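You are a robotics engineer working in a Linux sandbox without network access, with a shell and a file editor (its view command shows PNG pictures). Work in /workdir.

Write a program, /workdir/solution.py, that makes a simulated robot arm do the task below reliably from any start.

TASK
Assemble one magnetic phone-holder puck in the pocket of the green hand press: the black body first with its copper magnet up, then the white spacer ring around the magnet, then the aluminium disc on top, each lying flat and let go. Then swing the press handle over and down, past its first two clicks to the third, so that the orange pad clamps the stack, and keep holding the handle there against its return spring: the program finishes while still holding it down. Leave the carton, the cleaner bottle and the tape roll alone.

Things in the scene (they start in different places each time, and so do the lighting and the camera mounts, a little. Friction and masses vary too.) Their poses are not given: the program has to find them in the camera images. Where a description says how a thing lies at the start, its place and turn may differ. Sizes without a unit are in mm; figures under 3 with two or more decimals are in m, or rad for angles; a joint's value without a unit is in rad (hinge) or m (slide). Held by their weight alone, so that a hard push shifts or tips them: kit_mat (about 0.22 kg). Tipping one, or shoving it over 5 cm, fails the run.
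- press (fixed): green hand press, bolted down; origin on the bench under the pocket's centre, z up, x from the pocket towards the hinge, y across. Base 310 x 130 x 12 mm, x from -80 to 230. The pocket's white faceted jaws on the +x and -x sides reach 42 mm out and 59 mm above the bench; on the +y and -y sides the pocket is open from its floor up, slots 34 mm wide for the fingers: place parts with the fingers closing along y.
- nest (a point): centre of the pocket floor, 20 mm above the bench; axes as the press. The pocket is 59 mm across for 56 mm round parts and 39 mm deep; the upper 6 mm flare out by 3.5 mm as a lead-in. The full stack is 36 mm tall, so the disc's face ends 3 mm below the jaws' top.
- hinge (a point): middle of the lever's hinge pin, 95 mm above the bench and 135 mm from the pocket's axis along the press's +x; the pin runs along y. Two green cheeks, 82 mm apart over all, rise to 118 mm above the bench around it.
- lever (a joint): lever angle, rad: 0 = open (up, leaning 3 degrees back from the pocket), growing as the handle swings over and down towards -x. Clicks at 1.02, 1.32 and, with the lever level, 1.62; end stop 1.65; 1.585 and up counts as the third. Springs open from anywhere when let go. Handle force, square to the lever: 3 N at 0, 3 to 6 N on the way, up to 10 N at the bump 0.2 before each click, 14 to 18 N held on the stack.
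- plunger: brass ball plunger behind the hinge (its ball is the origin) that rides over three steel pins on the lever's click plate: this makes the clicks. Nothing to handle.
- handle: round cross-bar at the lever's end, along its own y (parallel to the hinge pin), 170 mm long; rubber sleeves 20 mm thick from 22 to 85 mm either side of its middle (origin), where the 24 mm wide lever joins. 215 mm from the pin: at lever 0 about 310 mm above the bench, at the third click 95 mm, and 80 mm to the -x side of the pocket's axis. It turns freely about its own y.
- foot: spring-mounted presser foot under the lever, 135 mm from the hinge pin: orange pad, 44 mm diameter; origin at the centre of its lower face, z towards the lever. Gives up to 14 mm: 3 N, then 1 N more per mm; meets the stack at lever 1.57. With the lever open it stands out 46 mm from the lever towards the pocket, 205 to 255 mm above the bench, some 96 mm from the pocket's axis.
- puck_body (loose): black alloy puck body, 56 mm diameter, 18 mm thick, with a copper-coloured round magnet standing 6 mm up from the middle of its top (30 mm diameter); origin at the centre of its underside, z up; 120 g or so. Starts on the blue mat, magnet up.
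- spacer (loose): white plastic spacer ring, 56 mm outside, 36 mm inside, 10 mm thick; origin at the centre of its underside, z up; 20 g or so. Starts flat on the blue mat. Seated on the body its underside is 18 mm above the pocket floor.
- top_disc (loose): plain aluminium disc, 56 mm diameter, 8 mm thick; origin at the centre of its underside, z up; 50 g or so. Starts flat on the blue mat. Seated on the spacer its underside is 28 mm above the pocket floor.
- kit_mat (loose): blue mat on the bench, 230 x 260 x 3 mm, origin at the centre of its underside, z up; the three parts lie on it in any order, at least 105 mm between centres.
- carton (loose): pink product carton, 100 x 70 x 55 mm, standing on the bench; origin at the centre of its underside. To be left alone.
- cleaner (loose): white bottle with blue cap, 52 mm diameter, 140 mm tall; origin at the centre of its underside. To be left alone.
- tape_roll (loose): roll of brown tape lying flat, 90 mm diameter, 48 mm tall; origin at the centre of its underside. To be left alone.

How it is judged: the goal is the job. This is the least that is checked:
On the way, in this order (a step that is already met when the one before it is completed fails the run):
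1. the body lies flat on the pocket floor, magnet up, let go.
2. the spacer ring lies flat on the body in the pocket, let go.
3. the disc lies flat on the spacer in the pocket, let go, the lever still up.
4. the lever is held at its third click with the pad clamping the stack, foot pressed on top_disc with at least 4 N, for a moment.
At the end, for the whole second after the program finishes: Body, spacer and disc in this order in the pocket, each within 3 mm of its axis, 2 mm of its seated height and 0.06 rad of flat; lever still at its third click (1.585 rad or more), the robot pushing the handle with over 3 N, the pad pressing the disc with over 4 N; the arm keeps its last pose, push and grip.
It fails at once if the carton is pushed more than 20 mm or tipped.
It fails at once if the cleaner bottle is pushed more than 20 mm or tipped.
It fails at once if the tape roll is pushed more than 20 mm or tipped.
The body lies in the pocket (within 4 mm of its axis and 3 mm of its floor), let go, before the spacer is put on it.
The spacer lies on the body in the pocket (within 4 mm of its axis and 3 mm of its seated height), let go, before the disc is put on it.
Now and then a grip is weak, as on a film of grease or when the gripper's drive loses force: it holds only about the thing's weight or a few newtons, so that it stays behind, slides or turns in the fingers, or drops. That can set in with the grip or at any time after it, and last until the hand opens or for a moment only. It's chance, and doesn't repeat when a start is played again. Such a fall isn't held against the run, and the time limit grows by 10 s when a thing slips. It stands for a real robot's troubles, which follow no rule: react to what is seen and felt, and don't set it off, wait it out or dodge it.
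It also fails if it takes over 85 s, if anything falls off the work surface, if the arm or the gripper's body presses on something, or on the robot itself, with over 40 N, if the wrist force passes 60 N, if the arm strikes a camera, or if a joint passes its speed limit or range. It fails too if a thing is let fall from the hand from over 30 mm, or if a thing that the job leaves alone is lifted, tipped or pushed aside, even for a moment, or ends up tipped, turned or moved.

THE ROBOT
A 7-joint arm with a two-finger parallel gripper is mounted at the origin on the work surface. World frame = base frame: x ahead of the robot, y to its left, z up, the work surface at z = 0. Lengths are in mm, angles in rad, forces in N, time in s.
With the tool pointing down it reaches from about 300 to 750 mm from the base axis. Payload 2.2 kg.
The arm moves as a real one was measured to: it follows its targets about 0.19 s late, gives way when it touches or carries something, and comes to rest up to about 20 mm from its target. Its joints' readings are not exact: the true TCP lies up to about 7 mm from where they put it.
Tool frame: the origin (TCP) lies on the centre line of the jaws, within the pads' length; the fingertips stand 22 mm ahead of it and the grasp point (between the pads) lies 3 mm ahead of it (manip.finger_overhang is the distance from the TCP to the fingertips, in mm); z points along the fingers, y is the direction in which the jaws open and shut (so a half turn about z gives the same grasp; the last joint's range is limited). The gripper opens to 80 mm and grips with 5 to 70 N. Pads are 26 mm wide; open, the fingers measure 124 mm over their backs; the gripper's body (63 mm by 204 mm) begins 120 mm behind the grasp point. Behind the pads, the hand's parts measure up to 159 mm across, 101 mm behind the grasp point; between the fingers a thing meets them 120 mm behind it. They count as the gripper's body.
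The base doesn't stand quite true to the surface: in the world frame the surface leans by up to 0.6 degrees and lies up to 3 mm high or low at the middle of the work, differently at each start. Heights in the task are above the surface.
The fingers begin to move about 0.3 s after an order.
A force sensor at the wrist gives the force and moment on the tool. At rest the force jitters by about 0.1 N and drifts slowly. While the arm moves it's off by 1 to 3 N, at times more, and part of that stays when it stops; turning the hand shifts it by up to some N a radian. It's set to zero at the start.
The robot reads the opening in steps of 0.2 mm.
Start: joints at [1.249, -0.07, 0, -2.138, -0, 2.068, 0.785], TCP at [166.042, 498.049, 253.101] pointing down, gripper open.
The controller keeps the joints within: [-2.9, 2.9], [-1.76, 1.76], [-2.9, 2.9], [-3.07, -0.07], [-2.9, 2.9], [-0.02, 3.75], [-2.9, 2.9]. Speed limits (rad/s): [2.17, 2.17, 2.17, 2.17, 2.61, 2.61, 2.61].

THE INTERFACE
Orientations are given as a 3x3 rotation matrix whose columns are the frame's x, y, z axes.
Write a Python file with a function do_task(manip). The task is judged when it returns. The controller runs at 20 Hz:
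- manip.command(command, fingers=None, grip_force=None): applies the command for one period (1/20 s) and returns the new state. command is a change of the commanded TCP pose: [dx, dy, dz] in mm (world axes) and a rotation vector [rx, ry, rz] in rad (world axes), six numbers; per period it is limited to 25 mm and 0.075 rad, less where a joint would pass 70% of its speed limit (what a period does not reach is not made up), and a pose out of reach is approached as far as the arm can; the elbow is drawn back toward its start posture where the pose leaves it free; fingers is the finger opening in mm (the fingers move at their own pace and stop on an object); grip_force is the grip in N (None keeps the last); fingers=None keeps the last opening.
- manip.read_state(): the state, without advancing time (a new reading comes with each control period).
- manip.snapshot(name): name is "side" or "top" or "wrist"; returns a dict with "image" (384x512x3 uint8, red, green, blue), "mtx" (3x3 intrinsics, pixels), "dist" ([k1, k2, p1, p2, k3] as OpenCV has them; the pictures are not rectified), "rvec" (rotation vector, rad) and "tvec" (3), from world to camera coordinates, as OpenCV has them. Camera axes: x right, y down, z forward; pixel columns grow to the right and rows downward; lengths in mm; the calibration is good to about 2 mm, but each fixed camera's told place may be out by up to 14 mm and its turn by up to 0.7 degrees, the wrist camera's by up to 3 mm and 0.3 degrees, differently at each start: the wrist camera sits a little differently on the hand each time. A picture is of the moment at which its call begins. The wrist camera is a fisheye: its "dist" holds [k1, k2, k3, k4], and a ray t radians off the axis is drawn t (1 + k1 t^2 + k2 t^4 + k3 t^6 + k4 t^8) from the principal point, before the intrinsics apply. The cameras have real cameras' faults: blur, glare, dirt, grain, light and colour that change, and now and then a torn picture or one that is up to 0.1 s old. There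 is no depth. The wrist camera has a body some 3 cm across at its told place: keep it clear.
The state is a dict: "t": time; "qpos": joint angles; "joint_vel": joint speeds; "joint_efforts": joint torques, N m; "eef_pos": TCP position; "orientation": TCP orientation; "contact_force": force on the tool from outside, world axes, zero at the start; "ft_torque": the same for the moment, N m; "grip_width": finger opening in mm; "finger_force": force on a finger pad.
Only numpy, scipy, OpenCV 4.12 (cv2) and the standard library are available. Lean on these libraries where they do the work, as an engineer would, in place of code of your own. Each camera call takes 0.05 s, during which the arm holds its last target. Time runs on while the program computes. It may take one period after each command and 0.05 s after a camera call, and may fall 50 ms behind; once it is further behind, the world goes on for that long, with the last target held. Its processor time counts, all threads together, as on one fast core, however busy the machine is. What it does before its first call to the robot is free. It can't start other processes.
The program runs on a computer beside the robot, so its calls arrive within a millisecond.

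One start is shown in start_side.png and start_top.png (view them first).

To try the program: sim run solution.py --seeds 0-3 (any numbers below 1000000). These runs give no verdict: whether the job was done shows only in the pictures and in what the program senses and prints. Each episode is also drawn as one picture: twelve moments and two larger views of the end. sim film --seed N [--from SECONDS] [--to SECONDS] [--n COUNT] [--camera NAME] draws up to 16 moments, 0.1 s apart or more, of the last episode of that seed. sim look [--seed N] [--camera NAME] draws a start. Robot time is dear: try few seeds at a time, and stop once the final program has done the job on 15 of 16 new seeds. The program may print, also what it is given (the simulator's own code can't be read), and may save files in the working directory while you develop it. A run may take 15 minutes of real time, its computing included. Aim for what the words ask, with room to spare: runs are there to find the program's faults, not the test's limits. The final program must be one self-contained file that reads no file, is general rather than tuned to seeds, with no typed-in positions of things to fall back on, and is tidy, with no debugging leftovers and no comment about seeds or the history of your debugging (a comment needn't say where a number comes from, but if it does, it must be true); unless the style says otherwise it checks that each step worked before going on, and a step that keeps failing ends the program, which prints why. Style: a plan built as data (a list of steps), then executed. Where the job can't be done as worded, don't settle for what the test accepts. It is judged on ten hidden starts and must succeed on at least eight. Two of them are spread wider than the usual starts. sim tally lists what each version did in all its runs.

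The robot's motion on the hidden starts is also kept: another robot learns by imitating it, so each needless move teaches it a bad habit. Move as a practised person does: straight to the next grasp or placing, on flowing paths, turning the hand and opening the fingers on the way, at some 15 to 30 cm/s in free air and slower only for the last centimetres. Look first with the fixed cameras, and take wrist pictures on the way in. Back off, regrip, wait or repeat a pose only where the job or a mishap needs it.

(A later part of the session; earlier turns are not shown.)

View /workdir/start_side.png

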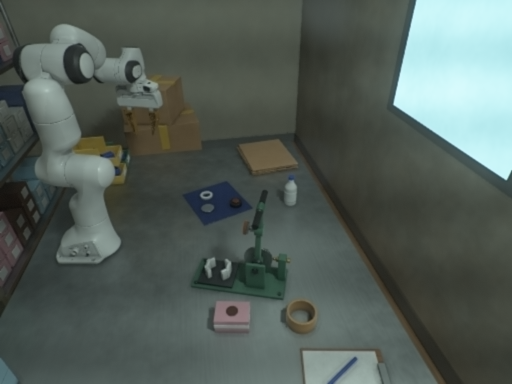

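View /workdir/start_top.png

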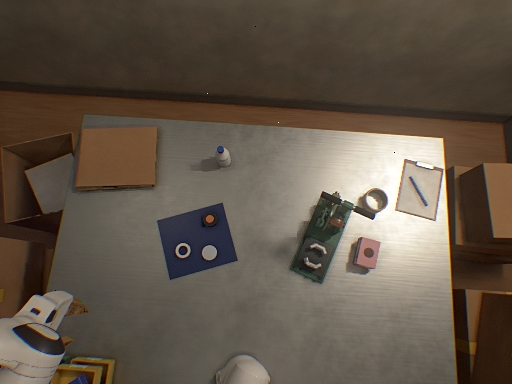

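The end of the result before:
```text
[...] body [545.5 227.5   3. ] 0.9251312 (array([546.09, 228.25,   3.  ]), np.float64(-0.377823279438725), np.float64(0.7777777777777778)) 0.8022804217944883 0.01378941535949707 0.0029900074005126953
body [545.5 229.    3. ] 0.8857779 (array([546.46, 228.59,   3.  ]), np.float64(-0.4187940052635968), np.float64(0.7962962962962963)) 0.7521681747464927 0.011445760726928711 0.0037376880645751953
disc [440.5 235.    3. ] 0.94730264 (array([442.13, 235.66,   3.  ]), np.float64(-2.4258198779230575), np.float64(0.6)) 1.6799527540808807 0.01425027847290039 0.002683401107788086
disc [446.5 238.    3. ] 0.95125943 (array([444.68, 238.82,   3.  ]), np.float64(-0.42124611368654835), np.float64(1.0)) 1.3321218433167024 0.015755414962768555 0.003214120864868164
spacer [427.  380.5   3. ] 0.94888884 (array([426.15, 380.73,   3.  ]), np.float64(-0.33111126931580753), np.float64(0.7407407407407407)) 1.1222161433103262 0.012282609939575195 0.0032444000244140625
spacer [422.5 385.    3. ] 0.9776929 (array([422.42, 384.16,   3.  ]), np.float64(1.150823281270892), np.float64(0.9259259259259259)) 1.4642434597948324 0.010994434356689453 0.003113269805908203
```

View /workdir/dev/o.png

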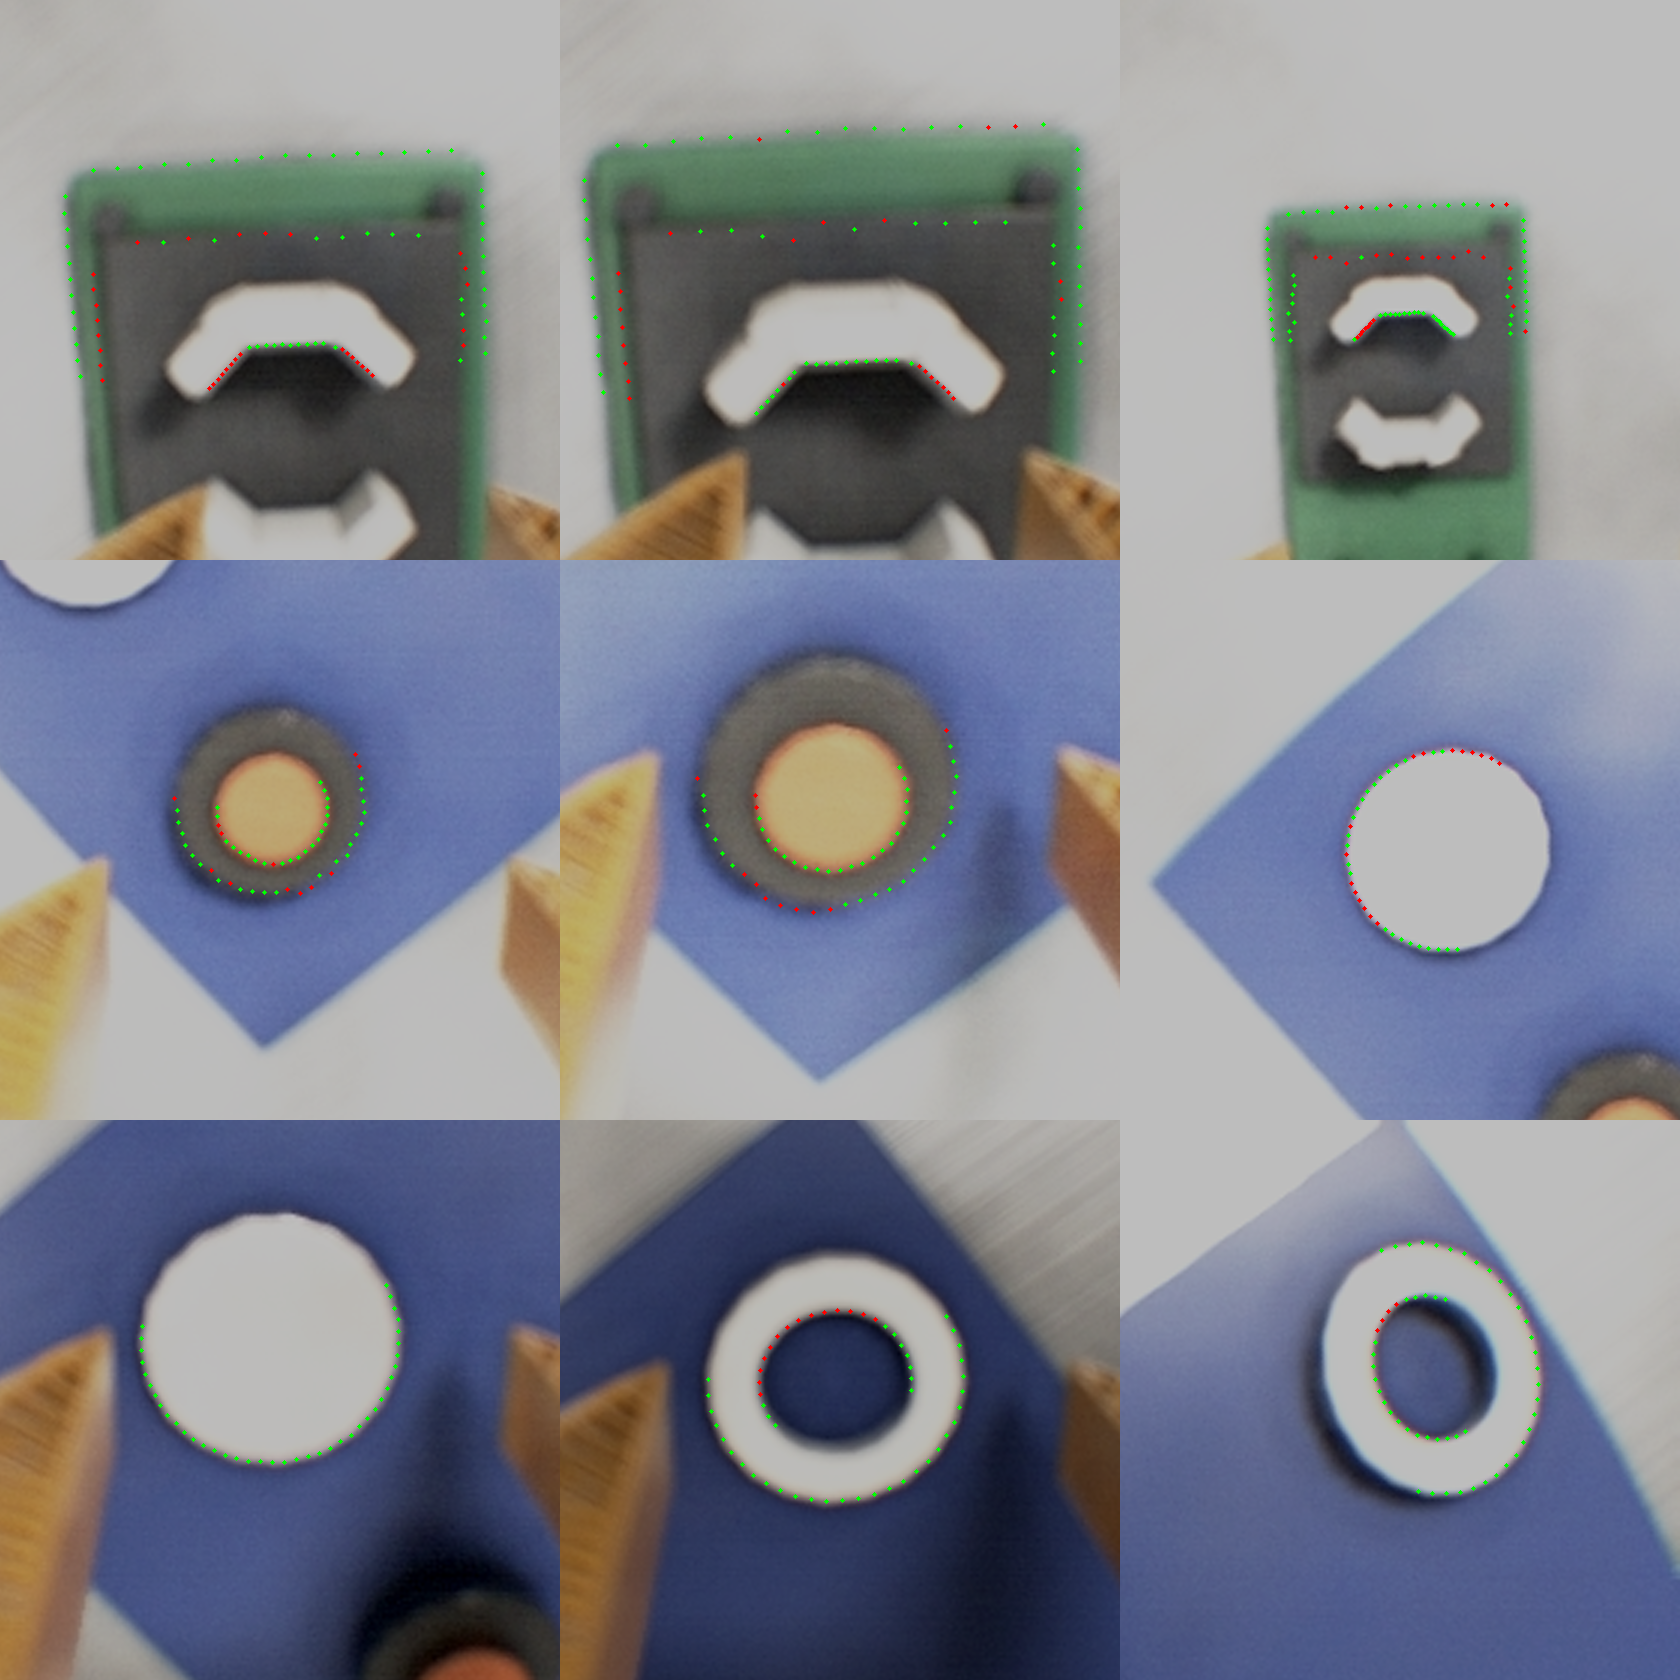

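```bash
cd /workdir; cat > solution.py <<'E'
"""Assemble a phone-holder puck in the hand press and hold the press shut.

The top camera gives a first fix on the parts and the press, the wrist camera refines it on
the way in, and heights are found by touch. Lengths are in mm, angles in rad, forces in N.
A hand pose is (x, y, z, yaw, tilt): fingers down, turned by yaw about the vertical, then
tilted about the hand's own x axis.
"""
from collections import Counter, deque, namedtuple

import cv2
import numpy as np
from scipy.interpolate import BSpline
from scipy.ndimage import gaussian_filter1d
from scipy.spatial.transform import Rotation

UP = np.array([0.0, 0.0, 1.0])

# Robot
PERIOD = 0.05
LAG = 0.21
FINGER_TIP = 22.0  # from the TCP to the fingertips
GRASP_POINT = 3.0  # from the TCP to the middle of the pads
OPEN = 80.0
PART_GRIP, HANDLE_GRIP = 40.0, 65.0
CRUISE, CREEP, ACCELERATION, TURN_RATE = 280.0, 25.0, 600.0, 1.1
TOUCH_FORCE = 3.5

# Parts and press
PART_RADIUS = 28.0
MAT_TOP, POCKET_FLOOR, JAW_TOP = 3.0, 20.0, 59.0
HINGE = np.array([135.0, 0.0, 95.0])
LEVER_LENGTH, LEVER_LEVEL, LEVER_STOP = 215.0, 1.62, 1.65
HANDLE_Y, HANDLE_WIDTH = -52.0, 20.0
HANDLE_TILT = 0.6  # leaning the hand keeps the raised handle within reach
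CLAMP_FORCE = 22.0  # more than the clicks and the stack can push back


class Mishap(Exception):
    """A step did not have its effect."""


def about_z(angle):
    return Rotation.from_rotvec(angle * UP).as_matrix()


def smoothstep(u):
    u = np.clip(u, 0.0, 1.0)
    return u * u * (3 - 2 * u)


# ---------------------------------------------------------------- models of the things

def line(start, end, z, count):
    """Points on a straight level edge, as rows of x, y, z and the normal's x, y."""
    along = np.subtract(end, start) / np.linalg.norm(np.subtract(end, start))
    return np.c_[np.linspace(start, end, count), np.tile([z, along[1], -along[0]], (count, 1))]


def arc(radius, z, middle, count):
    """Points on a little more than half of a level circle, in the same form."""
    angle = middle + np.linspace(-1.9, 1.9, count)
    c, s = np.cos(angle), np.sin(angle)
    return np.c_[radius * c, radius * s, np.full(count, z), c, s]


def mirrored(*edges):
    half = np.vstack(edges)
    return np.vstack([half, half * [1, -1, 1, 1, -1]])


# seat: height of the underside over the pocket floor.
# edges: the rims that stand out against what lies behind them when seen along +x.
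# rings: (outer radius, blueness, lightness) from the middle outwards, relative to the mat.
Part = namedtuple("Part", "name seat height edges rings")
BODY = Part("body", 0.0, 18.0, np.vstack([arc(28, 18, 0, 24), arc(15, 24, 0, 30)]),
            ((15, -1.6, 0.5), (28, -0.7, -0.4)))
SPACER = Part("spacer", 18.0, 10.0, np.vstack([arc(28, 10, 0, 30), arc(18, 10, np.pi, 24)]),
              ((18, 0.0, 0.0), (28, -0.7, 1.0)))
DISC = Part("disc", 28.0, 8.0, arc(28, 8, 0, 44), ((28, -0.7, 0.9),))
PARTS = (BODY, SPACER, DISC)

# The front of the press, which the wrist camera sees past a part in the fingers:
# the base, the black plate on it, and the inner edges of the front jaw.
PRESS_FRONT = mirrored(
    line((-80, 3), (-80, 55), 12, 8), line((-72, 65), (-15, 65), 12, 12),
    line((-60, 3), (-60, 42), 20, 5), line((-50, 55), (-15, 55), 20, 6),
    line((-29.5, 1), (-29.5, 10), 53, 7), line((-28, 13.7), (-19, 22.7), 53, 12))
PRESS_OUTLINE = mirrored(
    line((-80, 3), (-80, 55), 12, 10), line((-72, 65), (150, 65), 12, 36),
    line((-60, 3), (-60, 42), 20, 6), line((60, 3), (60, 42), 20, 6))


# ---------------------------------------------------------------- vision

class Picture:
    """An image with its camera model."""

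    def __init__(self, shot):
        self.image = shot["image"]
        self.mtx = np.array(shot["mtx"], float)
        self.dist = np.array(shot["dist"], float)
        self.axes = Rotation.from_rotvec(np.ravel(shot["rvec"])).as_matrix().T
        self.centre = -self.axes @ np.ravel(shot["tvec"])

    def project(self, points):
        local = (points.reshape(-1, 1, 3) - self.centre) @ self.axes
        if self.dist.size == 4:
            rays = local[..., :2] / np.maximum(local[..., 2:], 1.0)
            pixels = cv2.fisheye.distortPoints(rays, self.mtx, self.dist)
        else:
            pixels = cv2.projectPoints(local, np.zeros(3), np.zeros(3), self.mtx, self.dist)[0]
        return pixels.reshape(points.shape[:-1] + (2,)).astype(np.float32)

    def sample(self, pixels):
        return cv2.remap(self.image, pixels, None, cv2.INTER_LINEAR,
                         borderMode=cv2.BORDER_REPLICATE).astype(np.float32)

    def plan_view(self, centre, half, step):
        """A level square around centre, with columns along world x and rows along world y."""
        n = int(np.ceil(half / step / 5))
        dx, dy = np.meshgrid(*[np.arange(-n, n + 1) * 5.0 * step] * 2)
        pixels = self.project(centre + np.dstack([dx, dy, 0 * dx]))
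        return self.sample(cv2.resize(pixels, None, fx=5, fy=5)[2:-2, 2:-2].copy())

    def bearing(self, point):
        return np.arctan2(point[1] - self.centre[1], point[0] - self.centre[0])


def grid(size, step, yaw=0.0):
    """Coordinates of a plan view's cells from its middle, in axes turned by yaw."""
    x, y = np.meshgrid(*[(np.arange(size) - (size - 1) / 2) * step] * 2)
    return np.cos(yaw) * x + np.sin(yaw) * y, np.cos(yaw) * y - np.sin(yaw) * x


def peak(score, step):
    """Offset of a square map's highest cell from its middle, and that cell's value."""
    row, col = np.unravel_index(np.argmax(score), score.shape)
    middle = (len(score) - 1) / 2
    return np.array([col - middle, row - middle, 0.0]) * step, score[row, col]


def tints(view):
    """Blueness, greenness and lightness, as logarithms so that exposure drops out."""
    r, g, b = cv2.split(np.log(view + 12))
    return b - r, g - np.maximum(r, b), (r + g + b) / 3


def largest_blob(mask):
    """The filled convex hull of a mask's largest region."""
    outlines = cv2.findContours(mask.astype(np.uint8), cv2.RETR_EXTERNAL, cv2.CHAIN_APPROX_SIMPLE)[0]
    if not outlines:
        raise Mishap("the top camera shows no coloured things")
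    hull = cv2.convexHull(max(outlines, key=cv2.contourArea))
    return cv2.fillConvexPoly(np.zeros(mask.shape, np.uint8), hull, 1) > 0


def correlate(layers, templates, mask):
    """Normalised correlation of several layers at once, each with its own template."""
    mask = mask.astype(np.float32)
    product = energy = norm = 0.0
    for layer, template in zip(layers, templates):
        template = ((template - np.average(template, weights=mask)) * mask).astype(np.float32)
        product += cv2.filter2D(layer, -1, template)
        energy += cv2.filter2D(layer ** 2, -1, mask) - cv2.filter2D(layer, -1, mask) ** 2 / mask.sum()
        norm += (template ** 2).sum()
    return product / np.sqrt(norm * (np.maximum(energy, 0) + 0.003 * mask.sum()))


def placed(edges, origin, yaw):
    turn = about_z(yaw)
    return origin + edges[:, :3] @ turn.T, edges[:, 3:] @ turn[:, :2].T


def match_edges(picture, edges, origin, yaw, reach, step=1.5):
    """Slide an edge model over the picture; return its best origin and a score up to 1."""
    points, normals = placed(edges, origin, yaw)
    middle = points.mean(axis=0)
    scale = (picture.centre[2] - middle[2]) / (picture.centre[2] - points[:, 2:])
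    cells = np.rint((picture.centre + (points - picture.centre) * scale - middle)[:, :2] / step).astype(int)
    size = np.abs(cells).max()
    # Directions are compared as doubled angles, so either side of an edge may be the light one.
    doubled = 2 * np.arctan2(normals[:, 1], normals[:, 0])
    template = np.zeros((2 * size + 1, 2 * size + 1, 2), np.float32)
    np.add.at(template, (cells[:, 1] + size, cells[:, 0] + size), np.c_[np.cos(doubled), np.sin(doubled)])
    view = np.log(cv2.GaussianBlur(picture.plan_view(middle, size * step + reach, step), (0, 0), 0.8) + 15)
    gx, gy = cv2.Sobel(view, -1, 1, 0), cv2.Sobel(view, -1, 0, 1)
    xx, yy, xy = (cv2.transform(product, np.ones((1, 3))) for product in (gx * gx, gy * gy, gx * gy))
    noise = 6 * np.median((xx + yy)[::3, ::3]) + 0.02
    field = np.dstack([xx - yy, 2 * xy]) / (xx + yy + noise)[..., None]
    shift, score = peak(cv2.matchTemplate(field, template, cv2.TM_CCORR), step)
    return origin + shift, score / len(edges)


def fit_edges(picture, edges, origin, yaw, height_doubt=0.01, yaw_doubt=1e-4, grain=1.0):
    """Refine an edge model's origin and yaw; also return the share of its points that fit.

    A fifth unknown takes up the glow by which light faces spread over dark ones.
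    """
    prior = np.array([0.02, 0.02, 1 / height_doubt, 1 / yaw_doubt, 1.0])
    moved = np.zeros(5)
    for window in (4.0 * grain, 2.5 * grain):
        points, normals = placed(edges, origin + moved[:3], yaw + moved[3])
        offsets = np.arange(-window, window + 0.01, 0.25 * grain)
        across = points[:, None] + normals[:, None] * offsets[:, None]
        along = np.cross(UP, normals)[:, None] * 0.8 * grain
        profile = sum(picture.sample(picture.project(across + k * along)) for k in (-1, 0, 1))
        slope = gaussian_filter1d(profile, 2.5, axis=1, order=1, mode="nearest")
        best = np.linalg.norm(slope, axis=2).argmax(axis=1)
        slope = slope[np.arange(len(edges)), best]
        contrast = np.linalg.norm(slope, axis=1)
        weight = contrast / (contrast + 2.0) * (np.abs(offsets[best]) < window - 0.6 * grain)
        rays = (points - picture.centre) / (picture.centre[2] - points[:, 2:])
        jacobian = np.c_[normals[:, :2], (normals * rays).sum(axis=1),
                         np.cross(points - origin - moved[:3], normals)[:, 2], -np.sign(slope.sum(axis=1))]
        seen = offsets[best] + jacobian[:, :4] @ moved[:4]
        for tolerance in np.array([3.0, 1.5, 1.0, 1.0]) * grain:
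            weighted = jacobian.T * weight / (1 + ((seen - jacobian @ moved) / tolerance) ** 2) ** 2
            moved = np.linalg.solve(weighted @ jacobian + np.diag(prior ** 2), weighted @ seen)
    fitting = (np.abs(seen - jacobian @ moved) < 1.2 * grain) & (weight > 0.2)
    return origin + moved[:3], yaw + moved[3], fitting.mean()


def sight_part(picture, part, guess, reach):
    """The centre of the part's underside if it lies flat within reach of guess, else None."""
    origin, score = match_edges(picture, part.edges, guess, picture.bearing(guess), reach)
    origin, _, share = fit_edges(picture, part.edges, origin, picture.bearing(origin))
    print("  part", part.name, origin.round(1), round(score, 2), round(share, 2))
    return origin if score > 0.45 and share > 0.5 else None


def sight_press(picture, origin, yaw, reach):
    """The press's (x, y, z, yaw) if its front shows within reach of origin, else None."""
    origin, score = match_edges(picture, PRESS_FRONT, origin, yaw, reach)
    origin, yaw, share = fit_edges(picture, PRESS_FRONT, origin, yaw, 6.0, 0.05)
    print("  press", origin.round(1), round(yaw, 3), round(score, 2), round(share, 2))
    return np.r_[origin, yaw] if score > 0.4 and share > 0.5 else None


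def survey_bench(picture):
    """Find the parts on the mat and the press's (x, y, z, yaw) in a top camera picture."""
    step, centre = 4.0, np.array([450.0, 0.0, 12.0])
    view = picture.plan_view(centre, 640, step)
    x, y = grid(len(view), step)
    bench = (x > -250) & (np.hypot(x + centre[0], y) < 860)
    grey = view[bench & (view.max(axis=2) < 240) & (view.min(axis=2) > 20)][::5]
    balance = np.median(grey / grey.mean(axis=1, keepdims=True), axis=0)
    blue, green, _ = (cv2.blur(tint, (3, 3)) * bench for tint in tints(view / balance))
    mat = largest_blob(blue > np.percentile(blue[bench], 97.5) / 2)
    base = largest_blob(cv2.blur(np.maximum(green, -0.03), (5, 5)) > np.percentile(green[bench], 99) / 3)

    mat_centre = centre + [x[mat].mean(), y[mat].mean(), 0]
    blue, _, light = tints(picture.plan_view(mat_centre, 210, 3.0) / balance)
    on_mat = cv2.getRectSubPix(mat.astype(np.float32), (int(len(blue) * 3.0 / step),) * 2,
                               tuple(np.argwhere(mat).mean(axis=0)[::-1]))
    on_mat = cv2.resize(on_mat, blue.shape)
    radius = np.hypot(*grid(27, 3.0))
    spots = {}
    for part in PARTS:
        outer, *looks = zip(*part.rings)
        templates = [np.select([radius < r for r in outer], look) for look in looks]
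        offset, score = peak(correlate((blue, light), templates, radius < 38) * on_mat, 3.0)
        spot = (mat_centre + offset) * [1, 1, 0] + MAT_TOP * UP
        print("  top", part.name, spot.round(), round(score, 2))
        if score < 0.4 or any(np.linalg.norm(spot - other) < 70 for other in spots.values()):
            raise Mishap(f"the top camera does not show the {part.name}")
        spots[part.name] = spot

    # The white jaws give the pocket, and the green base stretches from there towards the hinge.
    base_centre = centre + [x[base].mean(), y[base].mean(), 0]
    axis = np.linalg.eigh(np.cov(x[base], y[base]))[1][:, 1]
    jaw_level = base_centre * [1, 1, 0] + JAW_TOP * UP
    _, _, light = tints(picture.plan_view(jaw_level, 190, 3.0))
    x, y = grid(37, 3.0, np.arctan2(axis[1], axis[0]))
    radius = np.hypot(x, y)
    jaws = (radius > 29.5) & (radius < 42) & (np.abs(y) < 0.72 * radius)
    offset, score = peak(correlate((light,), (jaws * 1.0,), radius < 52), 3.0)
    axis *= -np.sign(axis @ offset[:2])
    origin = (jaw_level + offset) * [1, 1, 0]
    fits = [(*match_edges(picture, PRESS_OUTLINE, origin, yaw, 6, 3.0), yaw)
            for yaw in np.arctan2(axis[1], axis[0]) + np.linspace(-0.15, 0.15, 7)]
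    origin, outline_score, yaw = max(fits, key=lambda fit: fit[1])
    origin, yaw, share = fit_edges(picture, PRESS_OUTLINE, origin, yaw, yaw_doubt=0.1, grain=2.0)
    print("  top press", origin.round(), round(yaw, 3), round(score, 2), round(outline_score, 2), round(share, 2))
    if score < 0.4 or outline_score < 0.25:
        raise Mishap("the top camera does not show the press")
    return spots, np.r_[origin, yaw]


# ---------------------------------------------------------------- motion

def hand_axes(pose):
    return Rotation.from_euler("ZX", [pose[3], np.pi + pose[4]])


class Route:
    """A smooth path from the hand's pose, drawn towards each control point in turn.

    It can be bent to a new end (shift) or slowed (limit) while it is being followed.
    """

    def __init__(self, arm, points, yaw, tilt=0.0, turning=(0.0, 0.7), creep=0.0, end_speed=0.0):
        points = np.vstack([arm.aim[:3], *points])
        knots = np.r_[0, 0, np.linspace(0, 1, len(points) - 1), 1, 1]
        curve = BSpline(knots, points, 2)(np.linspace(0, 1, 300))
        travelled = np.r_[0, np.cumsum(np.linalg.norm(np.diff(curve, axis=0), axis=1))]
        self.length = max(travelled[-1], 1.0)
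        self.marks, gap = np.linspace(0, self.length, 200, retstep=True)
        path = np.column_stack([np.interp(self.marks, travelled, axis) for axis in curve.T])
        turned = smoothstep((self.marks / self.length - turning[0]) / (turning[1] - turning[0]))
        self.poses = np.c_[path, arm.aim[3:] + np.outer(turned, [yaw, tilt] - arm.aim[3:])]

        heading = np.gradient(self.poses, gap, axis=0)
        bend = np.linalg.norm(np.gradient(heading[:, :3], gap, axis=0), axis=1)
        speeds = np.minimum(np.sqrt(1.5 * ACCELERATION / (bend + 1e-9)),
                            TURN_RATE / (np.linalg.norm(heading[:, 3:], axis=1) + 1e-9))
        speeds = np.minimum(speeds, np.where(self.marks > self.length - creep, CREEP, CRUISE))
        speeds[-1] = max(end_speed, CREEP)
        for i in range(len(speeds) - 2, -1, -1):
            speeds[i] = min(speeds[i], np.sqrt(speeds[i + 1] ** 2 + 2 * ACCELERATION * gap))
        self.speeds = speeds
        self.shift = np.zeros(3)
        self.limit = CRUISE


class Arm:
    """Steers the measured hand pose along an aim, trimming out the arm's sag and friction."""

    def __init__(self, manip):
        self.manip = manip
        self.state = manip.read_state()
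        x_axis = self.state["orientation"][:, 0]
        self.aim = np.r_[self.position, np.arctan2(x_axis[1], x_axis[0]), 0.0]
        self.sent = self.position.copy(), hand_axes(self.aim)
        self.past = deque([np.r_[self.time, self.aim]], maxlen=12)
        self.trim = np.zeros(6)
        self.trim_gain = np.ones(6)
        self.speed = 0.0
        self.fingers, self.grip = OPEN, PART_GRIP
        self.forces = deque([self.state["contact_force"]], maxlen=8)
        self.zero = np.zeros(3)

    @property
    def time(self):
        return self.state["t"]

    @property
    def position(self):
        return np.asarray(self.state["eef_pos"])

    @property
    def width(self):
        return self.state["grip_width"]

    @property
    def force(self):
        return np.mean(list(self.forces)[-2:], axis=0) - self.zero

    def tare(self):
        self.zero = np.median(self.forces, axis=0)

    def look(self, camera="wrist"):
        """A picture, with the state at the moment it was taken."""
        state = self.manip.read_state()
        return Picture(self.manip.snapshot(camera)), state

    def elapsed(self):
        """How far the next command has to carry the aim in time; pictures cost a period each."""
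        return np.clip(self.manip.read_state()["t"] + PERIOD - self.time, PERIOD, 2 * PERIOD)

    def step(self, aim):
        past = np.array(self.past)
        due = np.array([np.interp(self.time - LAG, past[:, 0], column) for column in past.T[1:]])
        twist = hand_axes(due) * Rotation.from_matrix(self.state["orientation"]).inv()
        error = np.r_[due[:3] - self.position, twist.as_rotvec()] * self.trim_gain
        self.trim += 3.0 * self.elapsed() * error
        offset = self.trim + 0.3 * error
        move = aim[:3] + offset[:3] - self.sent[0]
        turn = (Rotation.from_rotvec(offset[3:]) * hand_axes(aim) * self.sent[1].inv()).as_rotvec()
        share = 1 / max(1.0, np.linalg.norm(move) / 24, np.linalg.norm(turn) / 0.065)
        self.sent = self.sent[0] + share * move, Rotation.from_rotvec(share * turn) * self.sent[1]
        self.state = self.manip.command(share * np.r_[move, turn], fingers=self.fingers, grip_force=self.grip)
        self.aim = np.array(aim)
        self.past.append(np.r_[self.time, aim])
        self.forces.append(self.state["contact_force"])

    def follow(self, route):
        """Run along the route, handing control back after every period."""
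        travelled, wanted, shift = 0.0, np.zeros(3), np.zeros(3)
        while travelled < route.length:
            dt = self.elapsed()
            ahead = np.interp(travelled + self.speed * dt / 2, route.marks, route.speeds)
            self.speed = min(self.speed + ACCELERATION * dt, ahead, route.limit)
            travelled += self.speed * dt
            blend = 1 - np.exp(-12 * dt)
            wanted += blend * (route.shift - wanted)
            shift += blend * (wanted - shift)
            pose = np.array([np.interp(travelled, route.marks, column) for column in route.poses.T])
            self.step(pose + np.r_[shift, 0, 0])
            yield route.length - travelled

    def hold(self, seconds, until=lambda: False):
        """Keep the aim for a while; return whether the condition came true."""
        self.speed = 0.0
        end = self.time + seconds
        while not until():
            if self.time >= end:
                return False
            self.step(self.aim)
        return True

    def stop(self, rise=0.0):
        """Make the present position, raised a little, the aim."""
        self.aim[:3] = self.position + rise * UP
        self.past = deque([np.r_[self.time, self.aim]], maxlen=12)
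        self.speed = 0.0


# ---------------------------------------------------------------- the job

class Job:
    """What is known about the scene, and the steps that act on it."""

    def __init__(self, manip):
        self.arm = Arm(manip)
        self.spots = {}  # part name -> centre of its underside
        self.press = None  # x, y, z, yaw
        self.press_sightings = deque(maxlen=5)
        self.registered = False  # whether the top camera's error has been taken out
        self.held_at = np.zeros(3)  # the held part's underside, in the hand's axes

    def at_press(self, x, y, z):
        return self.press[:3] + about_z(self.press[3]) @ [x, y, z]

    def in_press(self, point):
        return about_z(-self.press[3]) @ (point - self.press[:3])

    @property
    def placing_yaw(self):
        """Fingers in the slots, and the wrist camera on the side away from the presser foot."""
        return self.press[3] + np.pi

    def beside_press(self, point, height):
        """A control point between pocket and point that keeps the hand clear of the lever."""
        x, y, _ = self.in_press(point)
        return self.at_press(min(x / 2, 10.0), 0.6 * y, height + FINGER_TIP)

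    def survey(self):
        pictures = [self.arm.look("top")[0] for _ in range(3)]
        pictures[0].image = np.sort([picture.image for picture in pictures], axis=0)[1]
        self.spots, self.press = survey_bench(pictures[0])

    def pick(self, part):
        arm = self.arm
        arm.fingers = OPEN
        start = self.spots[part.name].copy()
        tips = start + FINGER_TIP * UP
        points = [tips + 130 * UP, tips, tips - 14 * UP]
        if np.linalg.norm(self.in_press(arm.position)[:2]) < 30:
            points = [arm.aim[:3] + 10 * UP, self.at_press(0, 0, 160), self.beside_press(start, 110)] + points
        route = Route(arm, points, self.placing_yaw, creep=14 + 10)
        sightings = deque(maxlen=3)
        touched = False
        for tick, remaining in enumerate(arm.follow(route)):
            spot = self.spots[part.name]
            height = arm.position[2] - FINGER_TIP - spot[2]
            aside = np.linalg.norm((arm.position - spot)[:2])
            if height > 25:
                arm.tare()
            elif arm.force[2] > TOUCH_FORCE:
                touched = True
                break
            if aside < 110 and height > 20 and tick % 3 == 0:
                seen = sight_part(arm.look()[0], part, spot, 45 if len(sightings) < 3 else 15)
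                if seen is not None:
                    sightings.append(seen)
                    self.spots[part.name] = np.median(sightings, axis=0)
                    route.shift = self.spots[part.name] - start
            lined_up = len(sightings) > 1 and aside < 6
            clearance = arm.aim[2] - FINGER_TIP - spot[2] - part.height - 12
            route.limit = CRUISE if lined_up or height < part.height + 8 else max(5.0, np.sqrt(2 * ACCELERATION * max(clearance, 0)))
        print("touch", part.name, arm.time, touched, arm.position.round(1), self.spots[part.name].round(1))
        if not touched:
            raise Mishap("no touch")
        rest = arm.position[2] - FINGER_TIP
        if not self.registered:
            self.registered = True
            error = self.spots[part.name] - start + (rest - start[2]) * UP
            self.press[:3] += error
            for name in self.spots:
                if name != part.name:
                    self.spots[name] = self.spots[name] + error
        self.spots[part.name][2] = rest
        arm.stop(rise=1.5)
        arm.fingers, arm.grip = 0.0, PART_GRIP
        arm.hold(1.5, lambda: arm.state["finger_force"] > 0.6 * PART_GRIP)
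        if abs(arm.width - 2 * PART_RADIUS) > 4:
            raise Mishap("missed")
        picture, state = arm.look()
        seen = sight_part(picture, part, self.spots[part.name], 10)
        self.held_at = state["orientation"].T @ (seen - state["eef_pos"])
        print("held", arm.time, self.held_at.round(1), arm.width)

    def place(self, part):
        arm = self.arm

        def seat():
            return self.at_press(0, 0, POCKET_FLOOR + part.seat) - hand_axes([0, 0, 0, self.placing_yaw, 0]).apply(self.held_at)

        start = seat()
        depth = JAW_TOP - POCKET_FLOOR - part.seat
        mouth = start + depth * UP
        route = Route(arm, [arm.aim[:3] + 60 * UP, self.beside_press(arm.position, 95), mouth + 70 * UP, mouth - 5 * UP,
                            start - 14 * UP], self.placing_yaw, creep=14 + 8)
        yaw = self.placing_yaw
        touched = False
        for tick, remaining in enumerate(arm.follow(route)):
            if arm.width < 2 * PART_RADIUS - 5:
                raise Mishap("dropped")
            underside = self.in_press(arm.position + arm.state["orientation"] @ self.held_at)
            aside, height = np.linalg.norm(underside[:2]), underside[2] - JAW_TOP
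            if aside > 40 or height > 8:
                arm.tare()
            elif arm.force[2] > TOUCH_FORCE + 1.5:
                touched = True
                break
            if aside < 70 and height > 3 and tick % 3 == 0:
                seen = sight_press(arm.look()[0], self.press[:3], self.press[3], 20)
                if seen is not None:
                    self.press_sightings.append(seen)
                    self.press = np.median(self.press_sightings, axis=0)
                    route.shift = seat() - start
                    route.poses[:, 3] += (self.placing_yaw - yaw)
                    yaw = self.placing_yaw
            clearance = arm.aim[2] - seat()[2] - depth - 4
            if height < 0:
                arm.trim_gain[:2] = 0
            route.limit = (CRUISE if remaining > depth + 40 else 70 if aside < 1.5 or height < 0
                           else max(3.0, min(70, 4 * clearance)))
        print("seat", part.name, arm.time, touched, underside.round(1), self.press.round(2))
        arm.stop()
        arm.fingers = OPEN
        arm.hold(1.5, lambda: arm.width > 64)
        arm.trim_gain[:] = 1
        sight_part(arm.look()[0], part, self.at_press(0, 0, POCKET_FLOOR + part.seat), 8)

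    def on_handle(self, lever):
        """The hand's pose when it holds the handle at this lever angle."""
        rise = LEVER_LEVEL - lever
        tilt = HANDLE_TILT * smoothstep(rise / 1.3)
        grasp = HINGE + [-LEVER_LENGTH * np.cos(rise), HANDLE_Y, LEVER_LENGTH * np.sin(rise)]
        pose = np.r_[self.at_press(*grasp), self.press[3] + np.pi / 2, -tilt]
        pose[:3] -= hand_axes(pose).apply(GRASP_POINT * UP)
        return pose

    def take_handle(self):
        arm = self.arm
        arm.fingers = OPEN
        goal = self.on_handle(0.0)
        back = -hand_axes(goal).apply(UP)
        points = [arm.aim[:3] + 20 * UP, self.at_press(-5, 0, 170), self.at_press(10, HANDLE_Y, 345),
                  goal[:3] + 85 * back, goal[:3] + 10 * back, goal[:3]]
        for _ in arm.follow(Route(arm, points, *goal[3:], turning=(0.15, 0.85))):
            pass
        arm.fingers, arm.grip = 0.0, HANDLE_GRIP
        arm.hold(0.5)
        arm.tare()
        arm.trim_gain[:] = 0
        arm.hold(1.5, lambda: arm.state["finger_force"] > 0.6 * HANDLE_GRIP)
        print("handle", arm.time, arm.width, arm.force.round(1))

    def swing(self):
        arm = self.arm
        lever, rate, relief = 0.0, 0.0, np.zeros(3)
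        while arm.force[2] < CLAMP_FORCE and lever < 1.9:
            hand = self.in_press(arm.position) - HINGE
            reached = LEVER_LEVEL - np.arctan2(hand[2] - GRASP_POINT, -hand[0])
            rate = min(rate + 2.0 * PERIOD, np.interp(reached, [1.1, 1.5], [0.85, 0.12]))
            lever += rate * PERIOD
            arm.step(self.on_handle(lever) + np.r_[relief, 0, 0])
            print("  swing", round(arm.time, 2), round(lever, 3), round(reached, 3), round(np.hypot(hand[0], hand[2] - 3), 1), (about_z(-self.press[3]) @ arm.force).round(1), arm.width)
        arm.hold(1.5)
        print("end", arm.time, arm.force.round(1), self.in_press(arm.position).round(1))


def do_task(manip):
    job = Job(manip)
    job.survey()
    for part in PARTS:
        job.pick(part)
        job.place(part)
    job.take_handle()
    job.swing()
E
cat > dev/rec.py <<'E'
import sys,time,pickle,traceback,builtins
sys.path.insert(0,'/workdir')
import solution
class Tap:
    def __init__(s,m): s.m=m; s.log=[]; s.pics=[]; s.finger_overhang=m.finger_overhang; s.arm=None
    def read_state(s): return s.m.read_state()
    def command(s,c,fingers=None,grip_force=None):
        st=s.m.command(c,fingers=fingers,grip_force=grip_force); a=s.arm
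        s.log.append(dict(st,cmd=c,aim=a.aim.copy(),trim=a.trim.copy(),zero=a.zero.copy(),fingers=fingers)); return st
    def snapshot(s,n):
        st=s.m.read_state(); p=s.m.snapshot(n); s.pics.append((n,st,p)); return p
def do_task(m):
    t=Tap(m); init=solution.Arm.__init__; lines=[]
    def i2(self,mm): t.arm=self; init(self,mm)
    solution.Arm.__init__=i2
    def pr(*a):
        l='%.2f '%(t.log[-1]['t'] if t.log else 0)+' '.join(map(str,a)); lines.append(l)
        if not str(a[0]).startswith(' '): print(l)
    solution.print=pr
    try: solution.do_task(t)
    except Exception: print(traceback.format_exc())
    finally:
        solution.Arm.__init__=init
        fn='/workdir/data/rec_%d.pkl'%int(time.time()*1000); pickle.dump((t.log,t.pics,lines),open(fn,'wb')); print(fn)
E
cat > dev/go.sh <<'E'
#!/bin/bash
cd /workdir; sim run ${2:-dev/rec.py} --seeds $1 > /tmp/o.txt; cat /tmp/o.txt
python3 - <<'P'
import re,os,pickle
t=open('/tmp/o.txt').read()
for s,f in re.findall(r'seed (\d+): .*?(/workdir/data/rec_\d+.pkl)',t,re.S):
    os.rename(f,'data/r%s.pkl'%s); open('data/r%s.txt'%s,'w').write('\n'.join(pickle.load(open('data/r%s.pkl'%s,'rb'))[2])+'\n')
P
E
chmod +x dev/go.sh
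python3 - <<'E'
import pickle,time,numpy as np,cv2,solution as S
np.set_printoptions(precision=1,suppress=True); cv2.setNumThreads(1)
print(S.hand_axes([0,0,0,np.pi/2,-.6]).as_matrix())
for s in range(16):
    out=[];S.print=lambda *a:out.append(' '.join(map(str,a[1:] if a[0]=='  top' else a)))
    t=time.time(); sp,pr=S.survey_bench(S.Picture(pickle.load(open('data/s%d.pkl'%s,'rb'))['top']))
    print(s,'%.2f'%(time.time()-t),*out,[(S.about_z(-pr[3])@(v-pr[:3]))[:2].round().tolist() for v in sp.values()])
E
```

```text
[[ 0.   0.8  0.6]
 [ 1.  -0.  -0. ]
 [ 0.   0.6 -0.8]]
0 0.58 body [548. 233.   3.] 0.71 spacer [428. 383.   3.] 0.78 disc [443. 239.   3.] 0.82   top press [429. -64.   0.] -0.6 0.76 0.86 0.92 [[-70.0, 313.0], [-253.0, 369.0], [-160.0, 258.0]]
1 0.58 body [486. 233.   3.] 0.86 spacer [621. 224.   3.] 0.84 disc [588. 344.   3.] 0.92   top press [500. -72.  -0.] -0.164 0.74 0.89 0.92 [[-64.0, 299.0], [71.0, 312.0], [19.0, 425.0]]
2 0.59 body [588. 340.   3.] 0.63 spacer [654. 259.   3.] 0.8 disc [540. 220.   3.] 0.83   top press [ 453. -236.    0.] -0.563 0.71 0.78 0.8 [[-192.0, 559.0], [-93.0, 525.0], [-169.0, 431.0]]
3 0.57 body [396. 261.   3.] 0.75 spacer [480. 375.   3.] 0.74 disc [390. 351.   3.] 0.87   top press [ 417. -116.    0.] -0.346 0.72 0.88 0.83 [[-148.0, 347.0], [-108.0, 483.0], [-184.0, 430.0]]
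4 0.39 body [403. 332.   3.] 0.82 spacer [355. 248.   3.] 0.75 disc [496. 290.   3.] 0.87   top press [ 447. -113.    0.] -0.576 0.75 0.9 0.91 [[-280.0, 349.0], [-275.0, 253.0], [-179.0, 365.0]]
5 0.35 body [505. 204.   3.] 0.8 spacer [559. 273.   3.] 0.84 disc [550. 120.   3.] 0.91   top press [ 458. -179.    0.] -0.456 0.74 0.84 0.63 [[-126.0, 365.0], [-108.0, 450.0], [-49.0, 309.0]]
6 0.47 body [453. 257.   3.] 0.78 spacer [558. 275.   3.] 0.73 disc [498. 134.   3.] 0.86   top press [ 433. -201.    0.] -0.423 0.69 0.82 0.86 [[-169.0, 425.0], [-81.0, 485.0], [-78.0, 332.0]]
7 0.33 body [504. 303.   3.] 0.75 spacer [486. 435.   3.] 0.77 disc [414. 345.   3.] 0.87   top press [520.  42.   0.] -0.488 0.69 0.77 0.81 [[-137.0, 224.0], [-214.0, 332.0], [-236.0, 219.0]]
8 0.30 body [479. 285.   3.] 0.83 spacer [458. 408.   3.] 0.78 disc [371. 288.   3.] 0.87   top press [514.  20.   0.] -0.25 0.73 0.94 0.99 [[-100.0, 248.0], [-150.0, 362.0], [-205.0, 224.0]]
9 0.31 body [480. 323.   3.] 0.67 spacer [390. 314.   3.] 0.74 disc [447. 176.   3.] 0.84   top press [464. -74.   0.] -0.256 0.73 0.83 0.91 [[-86.0, 388.0], [-171.0, 357.0], [-81.0, 237.0]]
10 0.31 body [578. 254.   3.] 0.82 spacer [533. 386.   3.] 0.77 disc [485. 299.   3.] 0.84   top press [ 490. -236.    0.] -0.538 0.73 0.83 0.86 [[-175.0, 465.0], [-281.0, 556.0], [-278.0, 456.0]]
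11 0.31 body [479. 231.   3.] 0.86 spacer [401. 285.   3.] 0.81 disc [380. 201.   3.] 0.88   top press [ 445. -208.   -0.] -0.585 0.75 0.9 0.97 [[-214.0, 385.0], [-309.0, 387.0], [-280.0, 305.0]]
12 0.35 body [582. 247.   3.] 0.82 spacer [588. 349.   3.] 0.78 disc [660. 295.   3.] 0.81   top press [497.  16.  -0.] -0.521 0.72 0.83 0.9 [[-42.0, 243.0], [-88.0, 334.0], [2.0, 323.0]]
13 0.32 body [549. 401.   3.] 0.65 spacer [639. 284.   3.] 0.8 disc [525. 263.   3.] 0.78   top press [555.  63.   0.] -0.362 0.62 0.42 0.59 [[-125.0, 314.0], [1.0, 237.0], [-99.0, 177.0]]
14 0.32 body [490. 156.   3.] 0.8 spacer [601. 201.   3.] 0.82 disc [487. 255.   3.] 0.86   top press [ 462. -222.    0.] -0.205 0.72 0.82 0.94 [[-50.0, 376.0], [50.0, 442.0], [-73.0, 472.0]]
15 0.36 body [447. 188.   3.] 0.81 spacer [573. 221.   3.] 0.8 disc [495. 284.   3.] 0.85   top press [465. -81.   0.] -0.578 0.72 0.84 0.91 [[-162.0, 215.0], [-74.0, 311.0], [-174.0, 321.0]]
```

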